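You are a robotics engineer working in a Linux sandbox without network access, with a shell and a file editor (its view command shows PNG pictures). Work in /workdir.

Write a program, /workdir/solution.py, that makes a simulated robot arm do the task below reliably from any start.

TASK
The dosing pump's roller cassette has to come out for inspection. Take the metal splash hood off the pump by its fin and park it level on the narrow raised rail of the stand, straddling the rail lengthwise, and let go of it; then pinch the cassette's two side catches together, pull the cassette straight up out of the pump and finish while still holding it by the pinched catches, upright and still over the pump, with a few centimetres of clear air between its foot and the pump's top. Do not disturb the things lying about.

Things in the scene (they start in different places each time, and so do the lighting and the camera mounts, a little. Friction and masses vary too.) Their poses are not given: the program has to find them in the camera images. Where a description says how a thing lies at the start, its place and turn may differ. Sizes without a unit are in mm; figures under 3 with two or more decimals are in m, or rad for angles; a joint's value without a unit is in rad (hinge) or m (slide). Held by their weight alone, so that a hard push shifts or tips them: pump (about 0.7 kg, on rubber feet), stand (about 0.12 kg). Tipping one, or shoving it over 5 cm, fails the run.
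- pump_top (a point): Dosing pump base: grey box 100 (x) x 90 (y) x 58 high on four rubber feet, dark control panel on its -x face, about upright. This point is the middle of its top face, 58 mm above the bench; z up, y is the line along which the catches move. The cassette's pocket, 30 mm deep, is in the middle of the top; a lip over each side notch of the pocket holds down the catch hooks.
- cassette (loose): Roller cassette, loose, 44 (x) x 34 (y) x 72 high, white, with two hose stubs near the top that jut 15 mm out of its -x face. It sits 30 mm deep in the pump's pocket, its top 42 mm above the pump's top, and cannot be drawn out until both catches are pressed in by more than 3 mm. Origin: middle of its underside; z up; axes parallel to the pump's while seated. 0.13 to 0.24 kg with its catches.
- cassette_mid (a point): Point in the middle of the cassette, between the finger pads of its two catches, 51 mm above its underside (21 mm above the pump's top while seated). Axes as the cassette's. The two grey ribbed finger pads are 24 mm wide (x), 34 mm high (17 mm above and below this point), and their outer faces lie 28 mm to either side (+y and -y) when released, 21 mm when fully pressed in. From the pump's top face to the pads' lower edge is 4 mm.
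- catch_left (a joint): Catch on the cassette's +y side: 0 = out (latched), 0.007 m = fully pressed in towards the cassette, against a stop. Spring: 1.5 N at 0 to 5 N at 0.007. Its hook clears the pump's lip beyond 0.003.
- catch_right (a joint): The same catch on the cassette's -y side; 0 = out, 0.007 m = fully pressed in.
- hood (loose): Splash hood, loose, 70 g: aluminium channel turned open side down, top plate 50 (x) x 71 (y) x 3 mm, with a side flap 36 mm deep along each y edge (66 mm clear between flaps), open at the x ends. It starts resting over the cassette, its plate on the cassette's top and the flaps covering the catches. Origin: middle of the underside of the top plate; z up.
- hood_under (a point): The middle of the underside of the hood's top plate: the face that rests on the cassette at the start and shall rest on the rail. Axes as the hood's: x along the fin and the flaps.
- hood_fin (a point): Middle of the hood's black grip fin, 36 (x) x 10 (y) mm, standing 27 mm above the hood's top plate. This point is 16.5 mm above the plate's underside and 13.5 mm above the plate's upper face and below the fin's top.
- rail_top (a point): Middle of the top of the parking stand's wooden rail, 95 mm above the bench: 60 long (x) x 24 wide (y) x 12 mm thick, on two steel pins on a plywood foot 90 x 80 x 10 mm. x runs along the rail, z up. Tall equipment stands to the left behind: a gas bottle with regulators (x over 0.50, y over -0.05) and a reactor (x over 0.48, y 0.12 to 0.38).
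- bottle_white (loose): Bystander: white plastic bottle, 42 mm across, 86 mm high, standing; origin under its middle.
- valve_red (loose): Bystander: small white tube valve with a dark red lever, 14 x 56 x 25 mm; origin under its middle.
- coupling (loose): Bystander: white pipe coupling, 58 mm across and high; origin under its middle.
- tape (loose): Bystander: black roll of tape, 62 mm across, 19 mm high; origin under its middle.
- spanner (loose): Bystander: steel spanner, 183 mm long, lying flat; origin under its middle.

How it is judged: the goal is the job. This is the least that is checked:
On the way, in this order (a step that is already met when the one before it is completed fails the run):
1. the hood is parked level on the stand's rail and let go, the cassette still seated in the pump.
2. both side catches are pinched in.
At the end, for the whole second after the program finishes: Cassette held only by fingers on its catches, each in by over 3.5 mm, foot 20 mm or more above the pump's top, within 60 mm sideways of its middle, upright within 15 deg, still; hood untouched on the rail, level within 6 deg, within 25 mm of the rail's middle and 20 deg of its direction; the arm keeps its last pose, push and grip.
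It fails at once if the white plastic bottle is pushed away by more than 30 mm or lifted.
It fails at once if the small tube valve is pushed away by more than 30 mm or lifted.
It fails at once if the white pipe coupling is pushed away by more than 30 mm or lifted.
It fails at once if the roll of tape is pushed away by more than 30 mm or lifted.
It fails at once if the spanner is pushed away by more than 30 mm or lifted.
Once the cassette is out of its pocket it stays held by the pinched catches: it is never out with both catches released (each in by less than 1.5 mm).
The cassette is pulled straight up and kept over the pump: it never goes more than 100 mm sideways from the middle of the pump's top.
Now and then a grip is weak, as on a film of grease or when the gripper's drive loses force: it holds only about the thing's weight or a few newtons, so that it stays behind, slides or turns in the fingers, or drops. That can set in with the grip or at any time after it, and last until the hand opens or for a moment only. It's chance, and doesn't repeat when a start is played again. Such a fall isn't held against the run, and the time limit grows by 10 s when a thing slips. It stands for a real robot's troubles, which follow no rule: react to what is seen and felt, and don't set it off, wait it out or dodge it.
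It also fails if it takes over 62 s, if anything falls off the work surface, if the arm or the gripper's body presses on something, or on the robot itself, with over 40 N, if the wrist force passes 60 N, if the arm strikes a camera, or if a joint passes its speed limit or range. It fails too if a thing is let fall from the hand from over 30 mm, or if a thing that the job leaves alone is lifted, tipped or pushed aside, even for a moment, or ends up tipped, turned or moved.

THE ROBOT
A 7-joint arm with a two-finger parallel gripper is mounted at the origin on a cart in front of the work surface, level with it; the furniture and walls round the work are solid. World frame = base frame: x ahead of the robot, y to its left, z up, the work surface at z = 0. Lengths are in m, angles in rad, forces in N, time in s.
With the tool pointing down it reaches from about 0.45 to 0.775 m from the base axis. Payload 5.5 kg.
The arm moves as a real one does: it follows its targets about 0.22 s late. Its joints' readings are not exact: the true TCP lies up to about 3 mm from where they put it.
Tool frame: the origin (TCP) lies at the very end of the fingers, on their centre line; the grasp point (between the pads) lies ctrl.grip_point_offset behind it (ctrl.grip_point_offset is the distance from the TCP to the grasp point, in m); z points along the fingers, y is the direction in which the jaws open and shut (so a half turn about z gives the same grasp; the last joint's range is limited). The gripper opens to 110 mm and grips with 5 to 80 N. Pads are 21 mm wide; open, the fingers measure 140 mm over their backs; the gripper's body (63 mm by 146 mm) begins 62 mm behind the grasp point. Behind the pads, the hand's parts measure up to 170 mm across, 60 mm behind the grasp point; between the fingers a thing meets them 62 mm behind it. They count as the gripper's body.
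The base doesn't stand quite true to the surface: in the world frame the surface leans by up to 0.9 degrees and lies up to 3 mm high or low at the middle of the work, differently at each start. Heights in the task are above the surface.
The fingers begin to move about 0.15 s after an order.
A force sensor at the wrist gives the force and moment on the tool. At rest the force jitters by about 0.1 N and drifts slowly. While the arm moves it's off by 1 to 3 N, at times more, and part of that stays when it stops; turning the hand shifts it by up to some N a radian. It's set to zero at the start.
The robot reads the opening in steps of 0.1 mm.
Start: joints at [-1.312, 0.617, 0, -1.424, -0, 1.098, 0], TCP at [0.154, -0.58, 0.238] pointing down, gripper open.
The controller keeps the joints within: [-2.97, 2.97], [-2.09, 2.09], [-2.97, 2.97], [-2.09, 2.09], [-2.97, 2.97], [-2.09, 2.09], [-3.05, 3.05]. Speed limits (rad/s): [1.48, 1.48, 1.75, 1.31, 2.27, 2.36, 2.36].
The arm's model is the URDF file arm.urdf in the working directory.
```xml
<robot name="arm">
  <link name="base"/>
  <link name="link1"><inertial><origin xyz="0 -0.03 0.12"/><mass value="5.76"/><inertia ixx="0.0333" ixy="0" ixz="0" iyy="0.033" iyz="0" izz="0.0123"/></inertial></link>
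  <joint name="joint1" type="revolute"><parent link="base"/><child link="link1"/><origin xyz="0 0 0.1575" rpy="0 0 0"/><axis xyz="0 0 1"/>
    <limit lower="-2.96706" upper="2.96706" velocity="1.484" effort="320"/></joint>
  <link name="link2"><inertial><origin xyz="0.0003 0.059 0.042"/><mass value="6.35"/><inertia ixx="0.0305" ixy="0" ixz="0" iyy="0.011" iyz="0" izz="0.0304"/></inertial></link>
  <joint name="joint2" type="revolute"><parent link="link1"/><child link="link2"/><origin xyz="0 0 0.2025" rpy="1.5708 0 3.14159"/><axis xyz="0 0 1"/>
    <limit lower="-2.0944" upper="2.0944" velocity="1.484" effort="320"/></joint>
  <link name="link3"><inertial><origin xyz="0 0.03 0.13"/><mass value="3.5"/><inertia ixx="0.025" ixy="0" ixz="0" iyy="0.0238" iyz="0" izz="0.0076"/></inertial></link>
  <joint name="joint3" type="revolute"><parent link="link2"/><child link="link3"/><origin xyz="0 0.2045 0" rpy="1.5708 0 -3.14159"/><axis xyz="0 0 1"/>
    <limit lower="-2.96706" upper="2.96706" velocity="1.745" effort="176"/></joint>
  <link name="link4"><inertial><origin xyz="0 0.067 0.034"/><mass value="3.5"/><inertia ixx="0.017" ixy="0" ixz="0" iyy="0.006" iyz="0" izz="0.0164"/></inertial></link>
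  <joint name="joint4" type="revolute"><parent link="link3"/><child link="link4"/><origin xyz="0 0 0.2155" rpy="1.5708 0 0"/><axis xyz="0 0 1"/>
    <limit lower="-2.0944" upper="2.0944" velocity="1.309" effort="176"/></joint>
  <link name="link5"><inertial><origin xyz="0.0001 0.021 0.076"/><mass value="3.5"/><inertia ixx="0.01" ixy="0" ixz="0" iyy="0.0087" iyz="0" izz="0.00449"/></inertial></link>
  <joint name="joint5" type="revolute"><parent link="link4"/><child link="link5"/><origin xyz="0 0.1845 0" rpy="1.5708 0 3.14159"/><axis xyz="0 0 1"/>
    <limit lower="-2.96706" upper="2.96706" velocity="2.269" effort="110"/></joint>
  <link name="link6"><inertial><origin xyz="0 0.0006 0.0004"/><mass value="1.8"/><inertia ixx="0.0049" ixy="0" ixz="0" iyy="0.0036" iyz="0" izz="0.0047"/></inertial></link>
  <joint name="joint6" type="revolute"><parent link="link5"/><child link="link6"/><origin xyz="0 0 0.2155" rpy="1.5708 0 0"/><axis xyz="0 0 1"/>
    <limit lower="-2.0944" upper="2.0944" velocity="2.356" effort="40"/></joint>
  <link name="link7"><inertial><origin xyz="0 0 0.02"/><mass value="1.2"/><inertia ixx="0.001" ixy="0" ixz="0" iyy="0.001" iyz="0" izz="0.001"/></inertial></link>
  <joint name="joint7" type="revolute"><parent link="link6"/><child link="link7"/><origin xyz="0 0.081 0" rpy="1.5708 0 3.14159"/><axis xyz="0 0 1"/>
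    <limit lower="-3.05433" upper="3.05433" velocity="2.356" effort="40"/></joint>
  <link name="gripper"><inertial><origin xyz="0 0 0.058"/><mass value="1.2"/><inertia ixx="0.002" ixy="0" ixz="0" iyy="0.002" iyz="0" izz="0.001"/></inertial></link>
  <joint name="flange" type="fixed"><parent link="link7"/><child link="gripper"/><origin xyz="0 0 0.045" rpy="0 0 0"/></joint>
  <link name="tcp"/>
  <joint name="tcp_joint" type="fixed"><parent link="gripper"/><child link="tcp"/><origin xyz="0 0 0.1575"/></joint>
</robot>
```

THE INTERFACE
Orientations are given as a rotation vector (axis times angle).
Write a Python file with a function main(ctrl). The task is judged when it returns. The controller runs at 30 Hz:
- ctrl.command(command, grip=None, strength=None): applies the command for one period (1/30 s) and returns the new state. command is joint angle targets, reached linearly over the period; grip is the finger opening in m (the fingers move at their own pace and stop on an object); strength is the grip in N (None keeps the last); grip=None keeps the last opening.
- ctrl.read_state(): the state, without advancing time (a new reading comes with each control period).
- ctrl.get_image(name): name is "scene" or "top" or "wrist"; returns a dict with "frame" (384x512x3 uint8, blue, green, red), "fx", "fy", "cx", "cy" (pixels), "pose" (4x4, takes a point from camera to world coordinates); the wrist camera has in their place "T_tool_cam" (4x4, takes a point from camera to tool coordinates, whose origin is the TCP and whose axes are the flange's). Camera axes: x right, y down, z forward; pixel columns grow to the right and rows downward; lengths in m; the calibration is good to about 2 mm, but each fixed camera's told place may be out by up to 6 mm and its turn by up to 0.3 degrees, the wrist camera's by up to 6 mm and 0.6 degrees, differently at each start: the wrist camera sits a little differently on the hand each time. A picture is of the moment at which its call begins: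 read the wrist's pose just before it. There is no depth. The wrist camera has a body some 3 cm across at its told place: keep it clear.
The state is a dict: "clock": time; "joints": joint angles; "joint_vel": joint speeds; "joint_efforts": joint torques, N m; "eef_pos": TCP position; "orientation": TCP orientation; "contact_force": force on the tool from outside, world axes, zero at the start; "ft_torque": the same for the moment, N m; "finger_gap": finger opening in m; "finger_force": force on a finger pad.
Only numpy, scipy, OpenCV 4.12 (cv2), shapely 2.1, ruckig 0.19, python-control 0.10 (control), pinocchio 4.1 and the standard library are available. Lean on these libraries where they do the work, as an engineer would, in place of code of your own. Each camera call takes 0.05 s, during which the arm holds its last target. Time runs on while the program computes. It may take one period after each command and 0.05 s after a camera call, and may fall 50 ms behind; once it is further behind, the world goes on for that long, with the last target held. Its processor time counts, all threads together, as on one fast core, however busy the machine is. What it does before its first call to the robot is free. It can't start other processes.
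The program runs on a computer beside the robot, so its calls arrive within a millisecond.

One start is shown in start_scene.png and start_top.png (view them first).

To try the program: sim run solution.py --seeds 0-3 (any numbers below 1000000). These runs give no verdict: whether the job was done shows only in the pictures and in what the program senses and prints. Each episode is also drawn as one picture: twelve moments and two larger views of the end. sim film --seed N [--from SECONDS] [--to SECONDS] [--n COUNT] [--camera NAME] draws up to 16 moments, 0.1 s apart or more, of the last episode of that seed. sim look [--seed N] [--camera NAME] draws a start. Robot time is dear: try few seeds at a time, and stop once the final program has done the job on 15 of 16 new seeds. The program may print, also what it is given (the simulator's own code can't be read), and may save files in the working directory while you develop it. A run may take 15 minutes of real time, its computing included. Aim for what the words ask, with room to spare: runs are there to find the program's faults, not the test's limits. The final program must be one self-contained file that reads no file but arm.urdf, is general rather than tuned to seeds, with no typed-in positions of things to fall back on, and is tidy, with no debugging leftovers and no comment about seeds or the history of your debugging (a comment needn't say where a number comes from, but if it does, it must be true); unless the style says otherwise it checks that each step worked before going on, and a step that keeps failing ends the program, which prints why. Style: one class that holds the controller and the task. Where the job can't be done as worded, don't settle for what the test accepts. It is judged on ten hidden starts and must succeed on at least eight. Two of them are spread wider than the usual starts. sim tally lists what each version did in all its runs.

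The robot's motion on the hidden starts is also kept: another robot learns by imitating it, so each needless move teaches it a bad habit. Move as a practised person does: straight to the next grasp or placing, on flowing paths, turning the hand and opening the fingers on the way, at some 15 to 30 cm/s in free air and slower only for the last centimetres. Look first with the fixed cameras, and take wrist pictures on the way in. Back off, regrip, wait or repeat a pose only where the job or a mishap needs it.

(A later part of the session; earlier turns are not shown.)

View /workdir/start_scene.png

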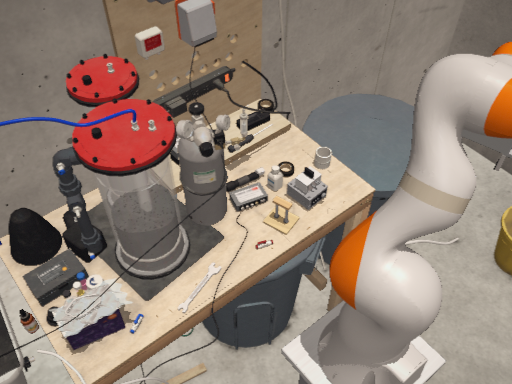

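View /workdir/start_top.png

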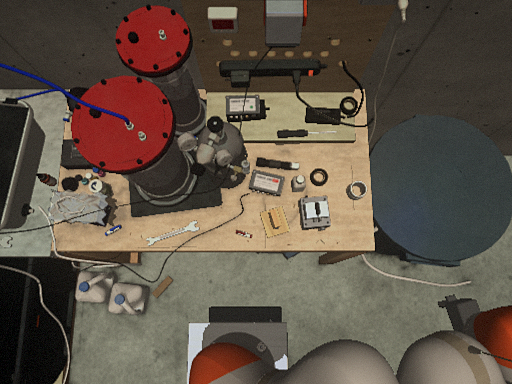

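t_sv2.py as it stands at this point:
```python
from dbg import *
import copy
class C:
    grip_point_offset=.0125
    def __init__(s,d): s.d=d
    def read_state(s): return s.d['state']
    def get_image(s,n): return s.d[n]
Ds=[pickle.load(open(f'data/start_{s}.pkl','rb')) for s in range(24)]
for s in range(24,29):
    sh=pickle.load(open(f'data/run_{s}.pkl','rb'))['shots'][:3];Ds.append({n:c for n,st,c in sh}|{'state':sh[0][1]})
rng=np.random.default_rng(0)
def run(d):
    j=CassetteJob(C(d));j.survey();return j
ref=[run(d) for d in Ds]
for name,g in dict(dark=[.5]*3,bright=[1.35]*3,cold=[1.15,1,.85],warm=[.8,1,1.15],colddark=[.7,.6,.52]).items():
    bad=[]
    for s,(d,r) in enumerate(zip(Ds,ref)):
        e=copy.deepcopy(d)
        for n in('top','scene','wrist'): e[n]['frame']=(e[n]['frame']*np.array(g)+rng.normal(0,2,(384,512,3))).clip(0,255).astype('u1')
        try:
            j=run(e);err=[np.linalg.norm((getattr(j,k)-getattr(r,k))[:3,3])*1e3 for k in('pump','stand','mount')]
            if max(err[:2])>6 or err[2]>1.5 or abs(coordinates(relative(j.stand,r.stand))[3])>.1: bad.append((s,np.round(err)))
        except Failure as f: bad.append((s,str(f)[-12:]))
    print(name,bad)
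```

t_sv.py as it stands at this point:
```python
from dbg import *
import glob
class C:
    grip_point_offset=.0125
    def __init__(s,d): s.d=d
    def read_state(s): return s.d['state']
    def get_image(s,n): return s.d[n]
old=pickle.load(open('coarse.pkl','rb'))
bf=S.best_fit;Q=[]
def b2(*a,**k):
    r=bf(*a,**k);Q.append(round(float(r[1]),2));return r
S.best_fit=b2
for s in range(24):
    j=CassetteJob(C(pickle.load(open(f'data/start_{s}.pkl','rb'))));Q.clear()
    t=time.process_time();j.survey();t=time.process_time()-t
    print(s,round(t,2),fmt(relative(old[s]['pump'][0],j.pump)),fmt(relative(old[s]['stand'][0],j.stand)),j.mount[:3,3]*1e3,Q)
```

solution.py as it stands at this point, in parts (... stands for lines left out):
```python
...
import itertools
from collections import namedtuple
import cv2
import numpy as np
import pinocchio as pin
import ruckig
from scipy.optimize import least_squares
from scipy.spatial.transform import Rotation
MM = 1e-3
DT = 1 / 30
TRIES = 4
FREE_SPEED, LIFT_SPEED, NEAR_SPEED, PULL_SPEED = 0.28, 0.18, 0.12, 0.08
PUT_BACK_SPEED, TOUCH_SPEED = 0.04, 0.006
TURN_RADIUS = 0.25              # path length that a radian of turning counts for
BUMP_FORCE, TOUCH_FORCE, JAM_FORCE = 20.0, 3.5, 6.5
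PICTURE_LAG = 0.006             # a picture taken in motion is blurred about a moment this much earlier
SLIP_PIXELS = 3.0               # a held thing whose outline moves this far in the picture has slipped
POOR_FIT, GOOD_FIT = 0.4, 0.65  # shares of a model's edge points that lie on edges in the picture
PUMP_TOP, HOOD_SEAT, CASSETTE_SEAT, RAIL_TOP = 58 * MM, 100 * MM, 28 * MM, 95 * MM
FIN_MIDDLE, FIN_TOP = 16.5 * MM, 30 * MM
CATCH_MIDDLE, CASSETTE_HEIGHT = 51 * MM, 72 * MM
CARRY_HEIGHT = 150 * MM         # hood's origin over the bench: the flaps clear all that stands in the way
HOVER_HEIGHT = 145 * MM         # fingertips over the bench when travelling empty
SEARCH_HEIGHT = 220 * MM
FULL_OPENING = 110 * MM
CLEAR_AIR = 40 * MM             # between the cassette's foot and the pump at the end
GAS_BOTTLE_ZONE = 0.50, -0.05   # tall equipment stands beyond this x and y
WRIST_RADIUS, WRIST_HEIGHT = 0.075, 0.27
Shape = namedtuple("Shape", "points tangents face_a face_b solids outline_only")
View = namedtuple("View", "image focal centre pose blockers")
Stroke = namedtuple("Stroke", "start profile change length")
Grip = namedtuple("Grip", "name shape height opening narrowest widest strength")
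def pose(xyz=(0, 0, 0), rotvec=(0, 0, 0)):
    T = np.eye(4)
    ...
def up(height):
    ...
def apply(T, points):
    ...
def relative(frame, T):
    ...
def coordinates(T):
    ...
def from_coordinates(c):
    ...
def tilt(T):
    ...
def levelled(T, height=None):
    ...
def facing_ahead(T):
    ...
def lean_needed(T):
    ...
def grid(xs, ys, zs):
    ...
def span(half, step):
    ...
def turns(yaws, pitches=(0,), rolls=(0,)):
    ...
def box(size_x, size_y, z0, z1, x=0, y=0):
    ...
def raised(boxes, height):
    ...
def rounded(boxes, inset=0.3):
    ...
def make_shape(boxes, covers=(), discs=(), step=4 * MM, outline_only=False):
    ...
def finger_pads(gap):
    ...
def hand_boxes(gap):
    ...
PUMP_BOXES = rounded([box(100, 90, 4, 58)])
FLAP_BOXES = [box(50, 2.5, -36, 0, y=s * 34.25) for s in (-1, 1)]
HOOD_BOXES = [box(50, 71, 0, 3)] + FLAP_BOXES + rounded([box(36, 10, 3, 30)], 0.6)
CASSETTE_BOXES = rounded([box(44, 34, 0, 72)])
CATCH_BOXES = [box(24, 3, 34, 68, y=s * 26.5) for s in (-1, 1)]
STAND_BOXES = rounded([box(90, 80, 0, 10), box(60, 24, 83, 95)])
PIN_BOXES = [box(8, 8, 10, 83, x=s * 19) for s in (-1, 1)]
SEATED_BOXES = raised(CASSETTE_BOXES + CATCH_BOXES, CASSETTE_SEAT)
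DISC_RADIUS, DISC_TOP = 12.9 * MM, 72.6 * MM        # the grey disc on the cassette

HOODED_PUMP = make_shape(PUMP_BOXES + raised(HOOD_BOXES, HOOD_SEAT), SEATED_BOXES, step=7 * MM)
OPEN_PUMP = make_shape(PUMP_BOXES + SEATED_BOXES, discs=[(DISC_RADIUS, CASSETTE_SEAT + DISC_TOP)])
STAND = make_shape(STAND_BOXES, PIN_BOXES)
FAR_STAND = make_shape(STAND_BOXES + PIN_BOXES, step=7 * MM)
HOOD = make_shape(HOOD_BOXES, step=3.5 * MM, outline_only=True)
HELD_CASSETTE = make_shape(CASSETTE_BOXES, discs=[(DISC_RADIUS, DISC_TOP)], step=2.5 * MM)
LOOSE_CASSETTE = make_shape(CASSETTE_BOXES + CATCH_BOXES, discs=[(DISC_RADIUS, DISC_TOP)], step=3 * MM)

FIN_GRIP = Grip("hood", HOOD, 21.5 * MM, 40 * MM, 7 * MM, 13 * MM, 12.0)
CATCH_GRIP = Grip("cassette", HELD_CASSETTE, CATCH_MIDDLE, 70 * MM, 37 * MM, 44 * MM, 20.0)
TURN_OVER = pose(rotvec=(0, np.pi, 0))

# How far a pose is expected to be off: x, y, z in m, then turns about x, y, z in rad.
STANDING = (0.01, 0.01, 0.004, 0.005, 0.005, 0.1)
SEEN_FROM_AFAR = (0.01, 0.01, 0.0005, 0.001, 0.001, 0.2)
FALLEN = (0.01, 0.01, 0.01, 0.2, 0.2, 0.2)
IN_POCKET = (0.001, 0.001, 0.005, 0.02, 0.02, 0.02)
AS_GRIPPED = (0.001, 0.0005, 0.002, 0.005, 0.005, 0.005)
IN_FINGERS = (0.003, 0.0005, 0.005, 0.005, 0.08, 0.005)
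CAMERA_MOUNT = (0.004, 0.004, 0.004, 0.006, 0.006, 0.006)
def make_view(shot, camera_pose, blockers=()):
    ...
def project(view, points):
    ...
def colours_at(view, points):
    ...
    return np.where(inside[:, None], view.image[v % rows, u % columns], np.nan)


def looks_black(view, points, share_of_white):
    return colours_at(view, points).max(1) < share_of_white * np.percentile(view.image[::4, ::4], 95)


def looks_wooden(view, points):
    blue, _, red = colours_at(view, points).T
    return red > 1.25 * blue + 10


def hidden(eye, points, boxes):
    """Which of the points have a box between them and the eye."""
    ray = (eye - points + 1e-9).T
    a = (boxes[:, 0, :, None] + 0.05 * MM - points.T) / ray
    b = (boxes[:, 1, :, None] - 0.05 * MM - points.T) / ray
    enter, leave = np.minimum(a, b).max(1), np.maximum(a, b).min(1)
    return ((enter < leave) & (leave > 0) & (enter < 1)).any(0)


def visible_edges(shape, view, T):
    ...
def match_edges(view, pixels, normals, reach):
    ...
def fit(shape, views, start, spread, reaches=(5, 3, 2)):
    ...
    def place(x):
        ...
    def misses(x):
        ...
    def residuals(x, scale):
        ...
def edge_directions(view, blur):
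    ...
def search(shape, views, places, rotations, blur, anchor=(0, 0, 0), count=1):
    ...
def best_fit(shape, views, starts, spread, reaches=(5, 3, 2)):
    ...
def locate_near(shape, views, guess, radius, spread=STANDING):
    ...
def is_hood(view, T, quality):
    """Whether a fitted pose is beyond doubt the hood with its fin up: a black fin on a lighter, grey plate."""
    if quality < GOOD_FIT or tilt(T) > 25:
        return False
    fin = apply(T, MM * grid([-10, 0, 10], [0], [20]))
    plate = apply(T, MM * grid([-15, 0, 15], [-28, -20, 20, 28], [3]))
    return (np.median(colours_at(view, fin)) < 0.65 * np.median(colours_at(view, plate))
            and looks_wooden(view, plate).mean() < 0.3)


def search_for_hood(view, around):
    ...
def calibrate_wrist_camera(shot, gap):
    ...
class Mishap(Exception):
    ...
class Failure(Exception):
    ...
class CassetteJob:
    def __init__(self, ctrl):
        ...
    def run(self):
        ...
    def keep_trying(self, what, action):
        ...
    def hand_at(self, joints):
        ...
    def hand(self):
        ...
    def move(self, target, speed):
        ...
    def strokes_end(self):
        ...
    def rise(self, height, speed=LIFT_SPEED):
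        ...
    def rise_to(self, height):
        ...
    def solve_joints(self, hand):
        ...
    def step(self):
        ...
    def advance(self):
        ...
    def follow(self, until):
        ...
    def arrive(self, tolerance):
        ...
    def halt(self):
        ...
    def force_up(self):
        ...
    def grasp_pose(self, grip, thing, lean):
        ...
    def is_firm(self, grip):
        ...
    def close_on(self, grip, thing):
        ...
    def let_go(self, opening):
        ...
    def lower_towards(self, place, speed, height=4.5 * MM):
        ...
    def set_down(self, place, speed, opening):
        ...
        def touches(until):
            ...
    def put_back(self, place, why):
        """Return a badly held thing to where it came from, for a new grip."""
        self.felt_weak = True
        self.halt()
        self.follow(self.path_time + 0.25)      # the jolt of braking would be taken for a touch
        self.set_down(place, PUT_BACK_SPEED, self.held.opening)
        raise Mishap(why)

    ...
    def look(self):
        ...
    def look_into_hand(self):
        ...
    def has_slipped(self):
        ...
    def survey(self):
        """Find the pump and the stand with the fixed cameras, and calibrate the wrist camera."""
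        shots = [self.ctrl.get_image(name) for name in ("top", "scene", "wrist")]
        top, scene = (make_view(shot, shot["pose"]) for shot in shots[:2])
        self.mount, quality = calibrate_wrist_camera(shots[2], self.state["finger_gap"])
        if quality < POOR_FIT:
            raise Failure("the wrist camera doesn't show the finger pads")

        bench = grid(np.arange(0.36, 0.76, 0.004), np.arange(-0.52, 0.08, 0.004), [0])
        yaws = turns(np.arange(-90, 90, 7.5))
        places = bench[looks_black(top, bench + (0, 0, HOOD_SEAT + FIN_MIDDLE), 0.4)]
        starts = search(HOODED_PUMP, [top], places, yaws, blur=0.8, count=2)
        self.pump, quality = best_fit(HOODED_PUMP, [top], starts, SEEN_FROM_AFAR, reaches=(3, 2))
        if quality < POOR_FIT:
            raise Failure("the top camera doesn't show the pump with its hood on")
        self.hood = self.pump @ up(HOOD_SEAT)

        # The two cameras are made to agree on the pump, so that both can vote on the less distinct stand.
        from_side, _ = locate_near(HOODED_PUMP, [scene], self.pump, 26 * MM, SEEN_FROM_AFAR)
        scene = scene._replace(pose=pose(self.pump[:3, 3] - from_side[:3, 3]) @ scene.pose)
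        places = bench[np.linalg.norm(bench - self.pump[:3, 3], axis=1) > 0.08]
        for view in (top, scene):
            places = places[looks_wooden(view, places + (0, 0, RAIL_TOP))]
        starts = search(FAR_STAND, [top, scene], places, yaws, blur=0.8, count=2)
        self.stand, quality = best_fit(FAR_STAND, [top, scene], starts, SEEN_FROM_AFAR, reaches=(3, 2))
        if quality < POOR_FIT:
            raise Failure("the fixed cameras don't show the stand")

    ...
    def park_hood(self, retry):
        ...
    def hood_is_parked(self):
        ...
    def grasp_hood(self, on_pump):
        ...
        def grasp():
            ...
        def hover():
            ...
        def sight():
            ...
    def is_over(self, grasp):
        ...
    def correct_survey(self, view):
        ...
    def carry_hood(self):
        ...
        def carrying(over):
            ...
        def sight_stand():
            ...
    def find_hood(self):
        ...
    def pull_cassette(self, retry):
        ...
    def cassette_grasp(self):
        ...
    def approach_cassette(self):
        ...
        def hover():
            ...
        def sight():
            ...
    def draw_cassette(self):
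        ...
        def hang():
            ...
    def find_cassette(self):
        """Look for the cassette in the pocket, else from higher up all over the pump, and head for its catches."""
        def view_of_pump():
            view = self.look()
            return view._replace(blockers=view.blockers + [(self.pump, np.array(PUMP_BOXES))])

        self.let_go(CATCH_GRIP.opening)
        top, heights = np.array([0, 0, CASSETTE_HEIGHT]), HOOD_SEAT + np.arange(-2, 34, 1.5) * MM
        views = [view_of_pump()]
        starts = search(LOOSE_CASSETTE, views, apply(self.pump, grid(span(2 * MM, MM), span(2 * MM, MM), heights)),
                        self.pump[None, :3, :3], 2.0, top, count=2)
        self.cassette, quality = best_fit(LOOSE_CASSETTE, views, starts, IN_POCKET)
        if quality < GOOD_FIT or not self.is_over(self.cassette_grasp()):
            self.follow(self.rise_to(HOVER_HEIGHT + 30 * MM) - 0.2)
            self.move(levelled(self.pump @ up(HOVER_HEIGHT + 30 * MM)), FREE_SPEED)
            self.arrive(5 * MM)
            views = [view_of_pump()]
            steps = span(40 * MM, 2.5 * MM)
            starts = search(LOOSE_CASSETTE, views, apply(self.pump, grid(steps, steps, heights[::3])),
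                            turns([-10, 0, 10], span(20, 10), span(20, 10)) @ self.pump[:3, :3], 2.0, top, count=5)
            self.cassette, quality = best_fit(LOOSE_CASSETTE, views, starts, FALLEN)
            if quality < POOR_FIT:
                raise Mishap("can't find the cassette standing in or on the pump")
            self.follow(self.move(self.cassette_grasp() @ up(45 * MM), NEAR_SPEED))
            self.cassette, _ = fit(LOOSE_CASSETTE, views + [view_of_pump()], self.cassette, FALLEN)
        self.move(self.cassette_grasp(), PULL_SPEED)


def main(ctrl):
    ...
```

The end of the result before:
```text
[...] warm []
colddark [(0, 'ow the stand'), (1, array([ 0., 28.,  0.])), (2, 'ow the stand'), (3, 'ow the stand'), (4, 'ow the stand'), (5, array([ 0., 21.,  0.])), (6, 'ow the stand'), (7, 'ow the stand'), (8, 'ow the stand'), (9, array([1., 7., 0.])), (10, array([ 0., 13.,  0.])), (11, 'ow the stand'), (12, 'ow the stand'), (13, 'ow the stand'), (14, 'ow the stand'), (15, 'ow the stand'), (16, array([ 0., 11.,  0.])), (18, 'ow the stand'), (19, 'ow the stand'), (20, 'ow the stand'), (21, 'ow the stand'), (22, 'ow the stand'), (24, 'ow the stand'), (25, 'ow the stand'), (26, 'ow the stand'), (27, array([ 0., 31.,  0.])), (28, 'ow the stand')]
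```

```bash
cd /workdir; python3 - <<'E'
s=open('solution.py').read()
def rep(a,b):
    global s
    assert s.count(a)==1,a
    s=s.replace(a,b)
def between(a,b,new):
    global s
    i=s.index(a);j=s.index(b,i);s=s[:i]+new+s[j:]
between("def looks_wooden(","def hidden(",'''def warmth(view, points):
    blue, _, red = colours_at(view, points).T
    return (red + 5) / (blue + 5)


''')
rep('''            places = places[looks_wooden(view, places + (0, 0, RAIL_TOP))]
''','''            bench_warmth = np.nanpercentile(warmth(view, bench), 70)
            places = places[warmth(view, places + (0, 0, RAIL_TOP)) > 0.95 * bench_warmth]      # wood, like the rail
''')
rep('''    return (np.median(colours_at(view, fin)) < 0.65 * np.median(colours_at(view, plate))
            and looks_wooden(view, plate).mean() < 0.3)''','''    return np.median(colours_at(view, fin)) < 0.65 * np.median(colours_at(view, plate))''')
rep("a black fin on a lighter, grey plate","a black fin on a lighter plate")
rep("0.4, 0.65","0.4, 0.7 ")
rep("44 * MM, 20.0)","44 * MM, 16.0)")
s=s.replace("HELD_CASSETTE","CASSETTE")
rep('''        starts = search(LOOSE_CASSETTE, views, apply(self.pump, grid(span(2 * MM, MM), span(2 * MM, MM), heights)),
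                        self.pump[None, :3, :3], 2.0, top, count=2)
        self.cassette, quality = best_fit(LOOSE_CASSETTE, views, starts, IN_POCKET)''','''        places = apply(self.pump, grid(span(2 * MM, MM), span(2 * MM, MM), heights))
        starts = search(CASSETTE, views, places, self.pump[None, :3, :3], 2.0, top)
        self.cassette, quality = best_fit(CASSETTE, views, starts, IN_POCKET)''')
rep('''would be taken for a touch
''','''would be taken for a touch
        self.has_slipped()
''')
open('solution.py','w').write(s)
E
cat >> t_sv2.py <<'E'
bench = grid(np.arange(0.36, 0.76, 0.004), np.arange(-0.52, 0.08, 0.004), [0]);R=[]
for d,r in zip(Ds,ref):
    v=make_view(d['top'],d['top']['pose']);w=make_view(d['scene'],d['scene']['pose'])
    fs,_=locate_near(HOODED_PUMP,[w],r.pump,.026,SEEN_FROM_AFAR);w=w._replace(pose=pose(r.pump[:3,3]-fs[:3,3])@w.pose)
    P=apply(r.stand,grid([-.004,0,.004],[-.004,0,.004],[RAIL_TOP]));F=apply(r.pump,grid([-.003,0,.003],[0],[HOOD_SEAT+FIN_MIDDLE]))
    R.append([np.median(warmth(x,P))/np.nanpercentile(warmth(x,bench),70) for x in(v,w)]+[np.median(colours_at(v,F).max(1))/np.percentile(v.image,95)])
print(np.array(R).min(0)*100,np.array(R).max(0)*100)
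E
OMP_NUM_THREADS=1 python3 t_sv2.py; OMP_NUM_THREADS=1 python3 t_sv.py | cut -c1-100; sed -n '1,140p;/^class Mishap/,$p' solution.py | head -400
```

```text
dark []
bright [(22, array([0., 2., 0.]))]
cold []
warm []
colddark []
[118.6 118.2   0. ] [147.3 133.4  31.6]
0 0.71 [   2.5    1.6   -0.1 |   1.1 -0.0  0.0] [  -0.7    1.1   -0.2 |  -0.1  0.0 -0.0] [ 78.8  -5.
1 0.66 [   0.4   -0.1    0.1 |  -0.0 -0.0 -0.0] [  -1.9    4.4   -0.0 |   0.2 -0.0  0.0] [ 77.9 -12.
2 0.7 [   0.2   -0.0    0.1 |   0.2 -0.0  0.0] [   3.6   -1.2    0.3 |  -0.7  0.0  0.0] [ 80.1  -7.3
3 0.53 [   0.1   -0.5    0.0 |   1.3 -0.0  0.0] [   1.6   -0.7    0.0 |  -1.5  0.0  0.0] [ 75.2  -7.
4 0.53 [  -0.1   -0.1    0.1 |   0.4  0.0 -0.0] [  -3.3   -0.6   -0.1 |   0.7  0.0  0.0] [ 74.7  -7.
5 0.62 [   0.2   -0.1    0.1 |  -0.1  0.0 -0.0] [  -0.2    2.0   -0.1 |  -1.1  0.0  0.0] [ 71.6  -6.
6 0.58 [  -0.5   -0.1    0.1 |   2.2 -0.0 -0.0] [   0.3    1.2   -0.2 |   1.2  0.0  0.0] [ 75.6  -6.
7 0.53 [   0.0    1.1    0.1 |  -1.0 -0.0  0.0] [   1.4   -2.2   -0.1 |  -1.7  0.0  0.0] [ 75.6 -10.
8 0.59 [   0.1    0.1    0.1 |  -0.1  0.0  0.0] [  -1.1    1.8   -0.1 |   1.1 -0.0  0.0] [ 77.1 -10.
9 0.57 [  -1.1   -0.6    0.0 |   0.7  0.0 -0.0] [  -0.4    0.7    0.0 |  -3.3 -0.0  0.0] [ 75.8  -5.
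10 0.7 [   0.0   -0.0    0.2 |   0.2  0.0 -0.0] [  -0.0    0.4    0.1 |  -2.8  0.0  0.0] [ 79.2 -11.
11 0.58 [   0.1   -0.1    0.2 |   0.3 -0.0 -0.0] [  -1.4    1.6   -0.0 |  -3.1  0.0 -0.0] [ 80.5  -6
12 0.55 [   0.4    0.2    0.1 |   1.6 -0.0  0.0] [   2.7    0.3   -0.1 |   0.8 -0.0 -0.0] [ 73.7  -8
13 0.69 [   0.7    0.0   -0.0 |   0.2  0.0  0.0] [   0.3    0.7   -0.2 |  -0.3  0.0 -0.0] [ 75.9  -5
14 0.67 [  -0.0    0.3   -0.0 |   0.2  0.0  0.0] [   0.6    2.0   -0.1 |  -0.3  0.0  0.0] [ 78.3  -6
15 0.56 [  -0.1   -0.1    0.1 |  -0.1 -0.0 -0.0] [  -1.6    2.9   -0.3 |   3.2  0.0  0.0] [ 74.3 -13
16 0.54 [  -0.1   -0.0    0.0 |   0.7 -0.0  0.0] [   0.3    2.1   -0.2 |  -0.6  0.0 -0.0] [ 78.7  -8
17 0.66 [  -0.4   -0.7    0.1 |  -1.2 -0.0  0.0] [   0.3    0.4   -0.0 |  -1.2  0.0  0.0] [ 72.2  -9
18 0.7 [  -0.1   -0.1    0.1 |   0.4  0.0 -0.0] [  -0.7    0.1   -0.1 |  -2.0  0.0 -0.0] [ 79.   -6.
19 0.61 [   0.3   -1.1   -0.0 |  -0.2  0.0  0.0] [   0.6    1.7   -0.2 |  -0.3  0.0  0.0] [ 77.4 -11
20 0.71 [  -0.6   -0.5    0.1 |   1.4 -0.0  0.0] [   0.2    1.0   -0.0 |  -0.2 -0.0 -0.0] [ 75.3  -7
21 0.66 [   0.3   -0.3   -0.0 |   1.1  0.0  0.0] [  -0.3    1.7   -0.1 |   0.3 -0.0  0.0] [ 73.8  -8
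22 0.54 [  -0.1    0.3   -0.0 |   0.1  0.0  0.0] [   1.9    2.5   -0.1 |  -0.8 -0.0  0.0] [ 78.   -7
23 0.65 [   1.3   -0.9    0.0 |   1.1 -0.0 -0.0] [  -2.4    0.3   -0.2 |  -0.4 -0.0  0.0] [ 76.7  -7
"""Park the dosing pump's splash hood on its stand, then pull the roller cassette by its catches.

Things are found by matching the edges of box models to the pictures: roughly in the fixed cameras, then
finely in wrist pictures taken on the way in. Overlapping jerk-limited strokes make the paths flow.
The "hand" frame is the tool frame turned over, so that its z points up like that of the things it grips.
"""
import itertools
from collections import namedtuple

import cv2
import numpy as np
import pinocchio as pin
import ruckig
from scipy.optimize import least_squares
from scipy.spatial.transform import Rotation

MM = 1e-3
DT = 1 / 30
TRIES = 4

FREE_SPEED, LIFT_SPEED, NEAR_SPEED, PULL_SPEED = 0.28, 0.18, 0.12, 0.08
PUT_BACK_SPEED, TOUCH_SPEED = 0.04, 0.006
TURN_RADIUS = 0.25              # path length that a radian of turning counts for
BUMP_FORCE, TOUCH_FORCE, JAM_FORCE = 20.0, 3.5, 6.5
PICTURE_LAG = 0.006             # a picture taken in motion is blurred about a moment this much earlier
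SLIP_PIXELS = 3.0               # a held thing whose outline moves this far in the picture has slipped
POOR_FIT, GOOD_FIT = 0.4, 0.7   # shares of a model's edge points that lie on edges in the picture

PUMP_TOP, HOOD_SEAT, CASSETTE_SEAT, RAIL_TOP = 58 * MM, 100 * MM, 28 * MM, 95 * MM
FIN_MIDDLE, FIN_TOP = 16.5 * MM, 30 * MM
CATCH_MIDDLE, CASSETTE_HEIGHT = 51 * MM, 72 * MM
CARRY_HEIGHT = 150 * MM         # hood's origin over the bench: the flaps clear all that stands in the way
HOVER_HEIGHT = 145 * MM         # fingertips over the bench when travelling empty
SEARCH_HEIGHT = 220 * MM
FULL_OPENING = 110 * MM
CLEAR_AIR = 40 * MM             # between the cassette's foot and the pump at the end

GAS_BOTTLE_ZONE = 0.50, -0.05   # tall equipment stands beyond this x and y
WRIST_RADIUS, WRIST_HEIGHT = 0.075, 0.27

Shape = namedtuple("Shape", "points tangents face_a face_b solids outline_only")
View = namedtuple("View", "image focal centre pose blockers")
Stroke = namedtuple("Stroke", "start profile change length")
Grip = namedtuple("Grip", "name shape height opening narrowest widest strength")


# ---------------------------------------------------------------- geometry

def pose(xyz=(0, 0, 0), rotvec=(0, 0, 0)):
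    T = np.eye(4)
    T[:3, :3] = cv2.Rodrigues(np.array(rotvec, float))[0]
    T[:3, 3] = xyz
    return T


def up(height):
    return pose((0, 0, height))


def apply(T, points):
    return points @ T[:3, :3].T + T[:3, 3]


def relative(frame, T):
    return np.linalg.solve(frame, T)


def coordinates(T):
    """x, y, z, yaw, pitch and roll of a pose."""
    return np.r_[T[:3, 3], Rotation.from_matrix(T[:3, :3]).as_euler("ZYX")]


def from_coordinates(c):
    return pose(c[:3], Rotation.from_euler("ZYX", c[3:]).as_rotvec())


def tilt(T):
    return np.degrees(np.arccos(np.clip(T[2, 2], -1, 1)))


def levelled(T, height=None):
    c = coordinates(T)
    return pose((c[0], c[1], c[2] if height is None else height), (0, 0, c[3]))


def facing_ahead(T):
    """The pose, or its twin half a turn about its own z, whichever has its x pointing away from the robot."""
    return T if T[0, 0] >= 0 else T @ pose(rotvec=(0, 0, np.pi))


def lean_needed(T):
    """How far the hand must lean back over a thing to keep the wrist out of the gas bottle's zone."""
    x_limit, y_limit = GAS_BOTTLE_ZONE
    aside = max(y_limit - T[1, 3], 0)
    if aside >= WRIST_RADIUS:
        return 0.0
    retreat = T[0, 3] - x_limit + np.sqrt(WRIST_RADIUS ** 2 - aside ** 2)
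    return float(np.clip(retreat / WRIST_HEIGHT, 0, 0.2))


def grid(xs, ys, zs):
    return np.stack(np.meshgrid(xs, ys, zs), -1).reshape(-1, 3)


def span(half, step):
    return np.arange(-half, half + step / 2, step)


def turns(yaws, pitches=(0,), rolls=(0,)):
    return Rotation.from_euler("ZYX", list(itertools.product(yaws, pitches, rolls)), degrees=True).as_matrix()


# ---------------------------------------------------------------- models, in mm

def box(size_x, size_y, z0, z1, x=0, y=0):
    return MM * np.array([[x - size_x / 2, y - size_y / 2, z0], [x + size_x / 2, y + size_y / 2, z1]])


def raised(boxes, height):
    return [b + (0, 0, height) for b in boxes]


def rounded(boxes, inset=0.3):
    """Boxes with rounded edges show an outline a little inside their nominal size."""
    return [b + inset * MM * np.array([[1], [-1]]) for b in boxes]


def make_shape(boxes, covers=(), discs=(), step=4 * MM, outline_only=False):
    """Points along the edges of boxes and of level discs (radius, height). Covers only hide edges."""
    rows = []
    for corners, axis, i, j in itertools.product(boxes, range(3), (0, 1), (0, 1)):
        a, b = (axis + 1) % 3, (axis + 2) % 3
        length = corners[1, axis] - corners[0, axis]
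        count = int(length / step)
        for k in range(count):
            row = np.zeros((4, 3))
            row[0, [axis, a, b]] = corners[0, axis] + length * (k + 0.5) / count, corners[i, a], corners[j, b]
            row[1, axis], row[2, a], row[3, b] = 1, 2 * i - 1, 2 * j - 1
            rows.append(row)
    for radius, height in discs:
class Mishap(Exception):
    """A step went wrong and can be tried again."""


class Failure(Exception):
    """The job can't go on."""


class CassetteJob:
    def __init__(self, ctrl):
        cv2.setNumThreads(1)
        self.model = pin.buildModelFromUrdf("arm.urdf")
        self.data = self.model.createData()
        self.tcp = self.model.getFrameId("tcp")
        self.ctrl = ctrl
        self.state = ctrl.read_state()
        self.joints = np.array(self.state["joints"])
        self.goal = coordinates(self.hand())
        self.strokes = []
        self.path_time = 0.0
        self.commanded_at = self.state["clock"]
        self.opening = self.strength = None
        self.held = None            # the Grip in use
        self.in_hand = None         # pose of the held thing in the hand frame
        self.felt_weak = False      # whether the pads' force has sagged since the grip was made
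        self.unloaded_force = 0.0
        self.mount = None           # pose of the wrist camera in the hand frame
        self.pump = self.stand = self.hood = self.cassette = None
        self.views = []             # the last few wrist pictures

    def run(self):
        self.survey()
        self.keep_trying("park the hood", self.park_hood)
        self.keep_trying("pull the cassette", self.pull_cassette)

    def keep_trying(self, what, action):
        for attempt in range(TRIES):
            try:
                return action(retry=attempt > 0)
            except Mishap as mishap:
                print(f"{self.state['clock']:.1f} s: {mishap}")
                self.halt()
        raise Failure(f"could not {what} in {TRIES} tries")

    # ------------------------------------------------------------ motion

    def hand_at(self, joints):
        pin.framesForwardKinematics(self.model, self.data, joints)
        return self.data.oMf[self.tcp].homogeneous @ TURN_OVER

    def hand(self):
        return self.hand_at(np.array(self.state["joints"]))

    def move(self, target, speed):
        """Add a straight stroke from the last goal to a hand pose. Returns the path time at which it ends."""
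        change = coordinates(target) - self.goal
        length = max(np.linalg.norm(change[:3]), TURN_RADIUS * np.linalg.norm(change[3:]), 1e-6)
        limits = ruckig.InputParameter(1)
        limits.target_position, limits.max_velocity = [length], [speed]
        limits.max_acceleration, limits.max_jerk = [0.8], [6.0]
        profile = ruckig.Trajectory(1)
        ruckig.Ruckig(1).calculate(limits, profile)
        self.strokes.append(Stroke(self.path_time, profile, change, length))
        self.goal = self.goal + change
        return self.path_time + profile.duration

    def strokes_end(self):
        return max([s.start + s.profile.duration for s in self.strokes] + [self.path_time])

    def rise(self, height, speed=LIFT_SPEED):
        return self.move(up(height) @ from_coordinates(self.goal), speed)

    def rise_to(self, height):
        """Start straight up to a fingertip height over the bench, unless the goal is that high already."""
        lack = self.pump[2, 3] + height - self.goal[2]
        return self.rise(lack) if lack > MM else self.path_time

    def solve_joints(self, hand):
        """Inverse kinematics near the last targets, with the elbow kept up (joint 3 stays still)."""
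        free, joints = [0, 1, 3, 4, 5, 6], self.joints.copy()
        for _ in range(3):
            now = self.hand_at(joints)
            error = np.r_[hand[:3, 3] - now[:3, 3], pin.log3(hand[:3, :3] @ now[:3, :3].T)]
            jacobian = pin.computeFrameJacobian(self.model, self.data, joints, self.tcp, pin.LOCAL_WORLD_ALIGNED)
            joints[free] += np.linalg.solve(jacobian[:, free], error)
        if np.linalg.norm(error) > MM or (np.abs(joints) > self.model.upperPositionLimit - 0.01).any():
            raise Failure("the next pose is out of the arm's reach")
        return joints

    def step(self):
        """One control period along the strokes. Time spent on a picture is made up, so the pace stays even."""
        behind = self.ctrl.read_state()["clock"] - self.commanded_at
        self.path_time += DT + np.clip(behind, 0, 1.5 * DT)
        self.strokes = [s for s in self.strokes if self.path_time < s.start + s.profile.duration]
        to_go = sum(s.change * (1 - s.profile.at_time(self.path_time - s.start)[0][0] / s.length)
                    for s in self.strokes)
        self.joints = self.solve_joints(from_coordinates(self.goal - to_go))
        self.state = self.ctrl.command(self.joints, grip=self.opening, strength=self.strength)
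        self.commanded_at = self.state["clock"]

    def advance(self):
        """One control period, feeling whether what is held is still held well."""
        self.step()
        if self.held and self.state["finger_gap"] < self.held.narrowest:
            name, self.held = self.held.name, None
            raise Mishap(f"the {name} slipped out of the fingers")
        if self.held and not self.is_firm(self.held):
            self.felt_weak = True

    def follow(self, until):
        while self.path_time < until:
            self.advance()

    def arrive(self, tolerance):
        """Bring the empty hand to its goal, which the arm reaches later than its targets do."""
        deadline = self.strokes_end() + 1.0
        while self.strokes or np.linalg.norm(self.hand()[:3, 3] - self.goal[:3]) > tolerance:
            self.step()
            if self.path_time > deadline or np.linalg.norm(self.state["contact_force"]) > BUMP_FORCE:
                self.halt()
                self.follow(self.rise(15 * MM))
                raise Mishap("the hand met something on its way")

    def halt(self):
        self.strokes = []
        self.goal = coordinates(self.hand())

    def force_up(self):
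        return self.state["contact_force"][2]

    # ------------------------------------------------------------ gripping

    def grasp_pose(self, grip, thing, lean):
        """The hand pose for a grip on a thing. A tilt as small as the measuring error is ignored."""
        thing = thing if tilt(thing) > 3 else levelled(thing)
        return thing @ pose((0, 0, grip.height), (0, -lean, 0)) @ up(-self.ctrl.grip_point_offset)

    def is_firm(self, grip):
        return (grip.narrowest < self.state["finger_gap"] < grip.widest
                and self.state["finger_force"] > 0.7 * grip.strength)

    def close_on(self, grip, thing):
        self.opening, self.strength = 0.0, grip.strength
        deadline, firm_periods = self.path_time + 0.8, 0
        while firm_periods < 2:
            if self.path_time > deadline:
                raise Mishap(f"no firm grip on the {grip.name}")
            self.step()
            firm_periods = firm_periods + 1 if self.is_firm(grip) else 0
        x, _, z, _, pitch, _ = coordinates(relative(self.hand(), thing))
        self.held, self.in_hand, self.felt_weak = grip, pose((x, 0, z), (0, pitch, 0)), False
        self.in_hand, _ = fit(grip.shape, [self.look_into_hand()], self.in_hand, AS_GRIPPED)

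    def let_go(self, opening):
        self.held, self.opening = None, opening
        deadline = self.path_time + 1.0
        while self.state["finger_gap"] < opening - 10 * MM:
            if self.path_time > deadline:
                raise Failure("the fingers don't open")
            self.step()

    def lower_towards(self, place, speed, height=4.5 * MM):
        return self.move(up(height) @ place @ np.linalg.inv(self.in_hand), speed)

    def set_down(self, place, speed, opening):
        """Lower the held thing to a pose, the last bit slowly, until it is felt to rest. Then let go."""
        grip, forces = self.held, [self.force_up()]

        def touches(until):
            while self.path_time < until:
                self.advance()
                if self.force_up() > np.median(forces[-15:]) + TOUCH_FORCE:
                    return True
                forces.append(self.force_up())
            return False

        self.lower_towards(place, speed)
        if touches(self.strokes_end()) or touches(self.lower_towards(place, TOUCH_SPEED, -6 * MM)):
            self.halt()
            self.goal[2] += 0.8 * MM
        elif not (self.felt_weak or self.has_slipped()):
            raise Mishap(f"felt nothing under the {grip.name}")
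        self.let_go(opening)

    def put_back(self, place, why):
        """Return a badly held thing to where it came from, for a new grip."""
        self.felt_weak = True
        self.halt()
        self.follow(self.path_time + 0.25)      # the jolt of braking would be taken for a touch
        self.has_slipped()
        self.set_down(place, PUT_BACK_SPEED, self.held.opening)
        raise Mishap(why)

    # ------------------------------------------------------------ looking

    def look(self):
        """Take a wrist picture and add it to the recent views."""
        self.state = self.ctrl.read_state()
        hand = self.hand_at(np.array(self.state["joints"]) - PICTURE_LAG * np.array(self.state["joint_vel"]))
        blockers = [(hand, hand_boxes(self.state["finger_gap"]))]
        if self.held:
            blockers.append((hand @ self.in_hand, self.held.shape.solids))
        self.views = self.views[-2:] + [make_view(self.ctrl.get_image("wrist"), hand @ self.mount, blockers)]
        return self.views[-1]

    def look_into_hand(self):
        """Take a wrist picture and return it as a view in the hand frame."""
        view = self.look()
        hand, fingers = view.blockers[0]
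        return view._replace(pose=self.mount,
                             blockers=[(np.eye(4), fingers), (relative(hand, self.pump), np.array(PUMP_BOXES))])

    def has_slipped(self):
        """Whether a new picture shows the held thing shifted in the fingers. If so, its new pose is kept."""
        shape, view = self.held.shape, self.look_into_hand()
        T, quality = fit(shape, [view], self.in_hand, IN_FINGERS)
        if quality < 0.75:
            middle = np.array([0, 0, self.held.height])
            places = apply(self.in_hand, middle) + grid(span(6 * MM, 1.5 * MM), [0], np.arange(-30, 12, 1.5) * MM)
            starts = search(shape, [view], places, turns([0], span(20, 5)) @ self.in_hand[:3, :3], 1.5, middle, 2)
            other, other_quality = best_fit(shape, [view], starts, IN_FINGERS)
            if other_quality > quality + 0.1:
                T, quality = other, other_quality
        points, pixels, normals = visible_edges(shape, view, T)
        if quality < POOR_FIT or not len(points):
            return False
        shifts = np.abs(((project(view, apply(self.in_hand, points)) - pixels) * normals).sum(1))
        if np.percentile(shifts, 85) < SLIP_PIXELS:
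            return False
        self.in_hand = T
        return True

    def survey(self):
        """Find the pump and the stand with the fixed cameras, and calibrate the wrist camera."""
        shots = [self.ctrl.get_image(name) for name in ("top", "scene", "wrist")]
        top, scene = (make_view(shot, shot["pose"]) for shot in shots[:2])
        self.mount, quality = calibrate_wrist_camera(shots[2], self.state["finger_gap"])
        if quality < POOR_FIT:
            raise Failure("the wrist camera doesn't show the finger pads")

        bench = grid(np.arange(0.36, 0.76, 0.004), np.arange(-0.52, 0.08, 0.004), [0])
        yaws = turns(np.arange(-90, 90, 7.5))
        places = bench[looks_black(top, bench + (0, 0, HOOD_SEAT + FIN_MIDDLE), 0.4)]
        starts = search(HOODED_PUMP, [top], places, yaws, blur=0.8, count=2)
        self.pump, quality = best_fit(HOODED_PUMP, [top], starts, SEEN_FROM_AFAR, reaches=(3, 2))
        if quality < POOR_FIT:
            raise Failure("the top camera doesn't show the pump with its hood on")
        self.hood = self.pump @ up(HOOD_SEAT)

        # The two cameras are made to agree on the pump, so that both can vote on the less distinct stand.
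        from_side, _ = locate_near(HOODED_PUMP, [scene], self.pump, 26 * MM, SEEN_FROM_AFAR)
        scene = scene._replace(pose=pose(self.pump[:3, 3] - from_side[:3, 3]) @ scene.pose)
        places = bench[np.linalg.norm(bench - self.pump[:3, 3], axis=1) > 0.08]
        for view in (top, scene):
            bench_warmth = np.nanpercentile(warmth(view, bench), 70)
            places = places[warmth(view, places + (0, 0, RAIL_TOP)) > 0.95 * bench_warmth]      # wood, like the rail
        starts = search(FAR_STAND, [top, scene], places, yaws, blur=0.8, count=2)
        self.stand, quality = best_fit(FAR_STAND, [top, scene], starts, SEEN_FROM_AFAR, reaches=(3, 2))
        if quality < POOR_FIT:
            raise Failure("the fixed cameras don't show the stand")
```

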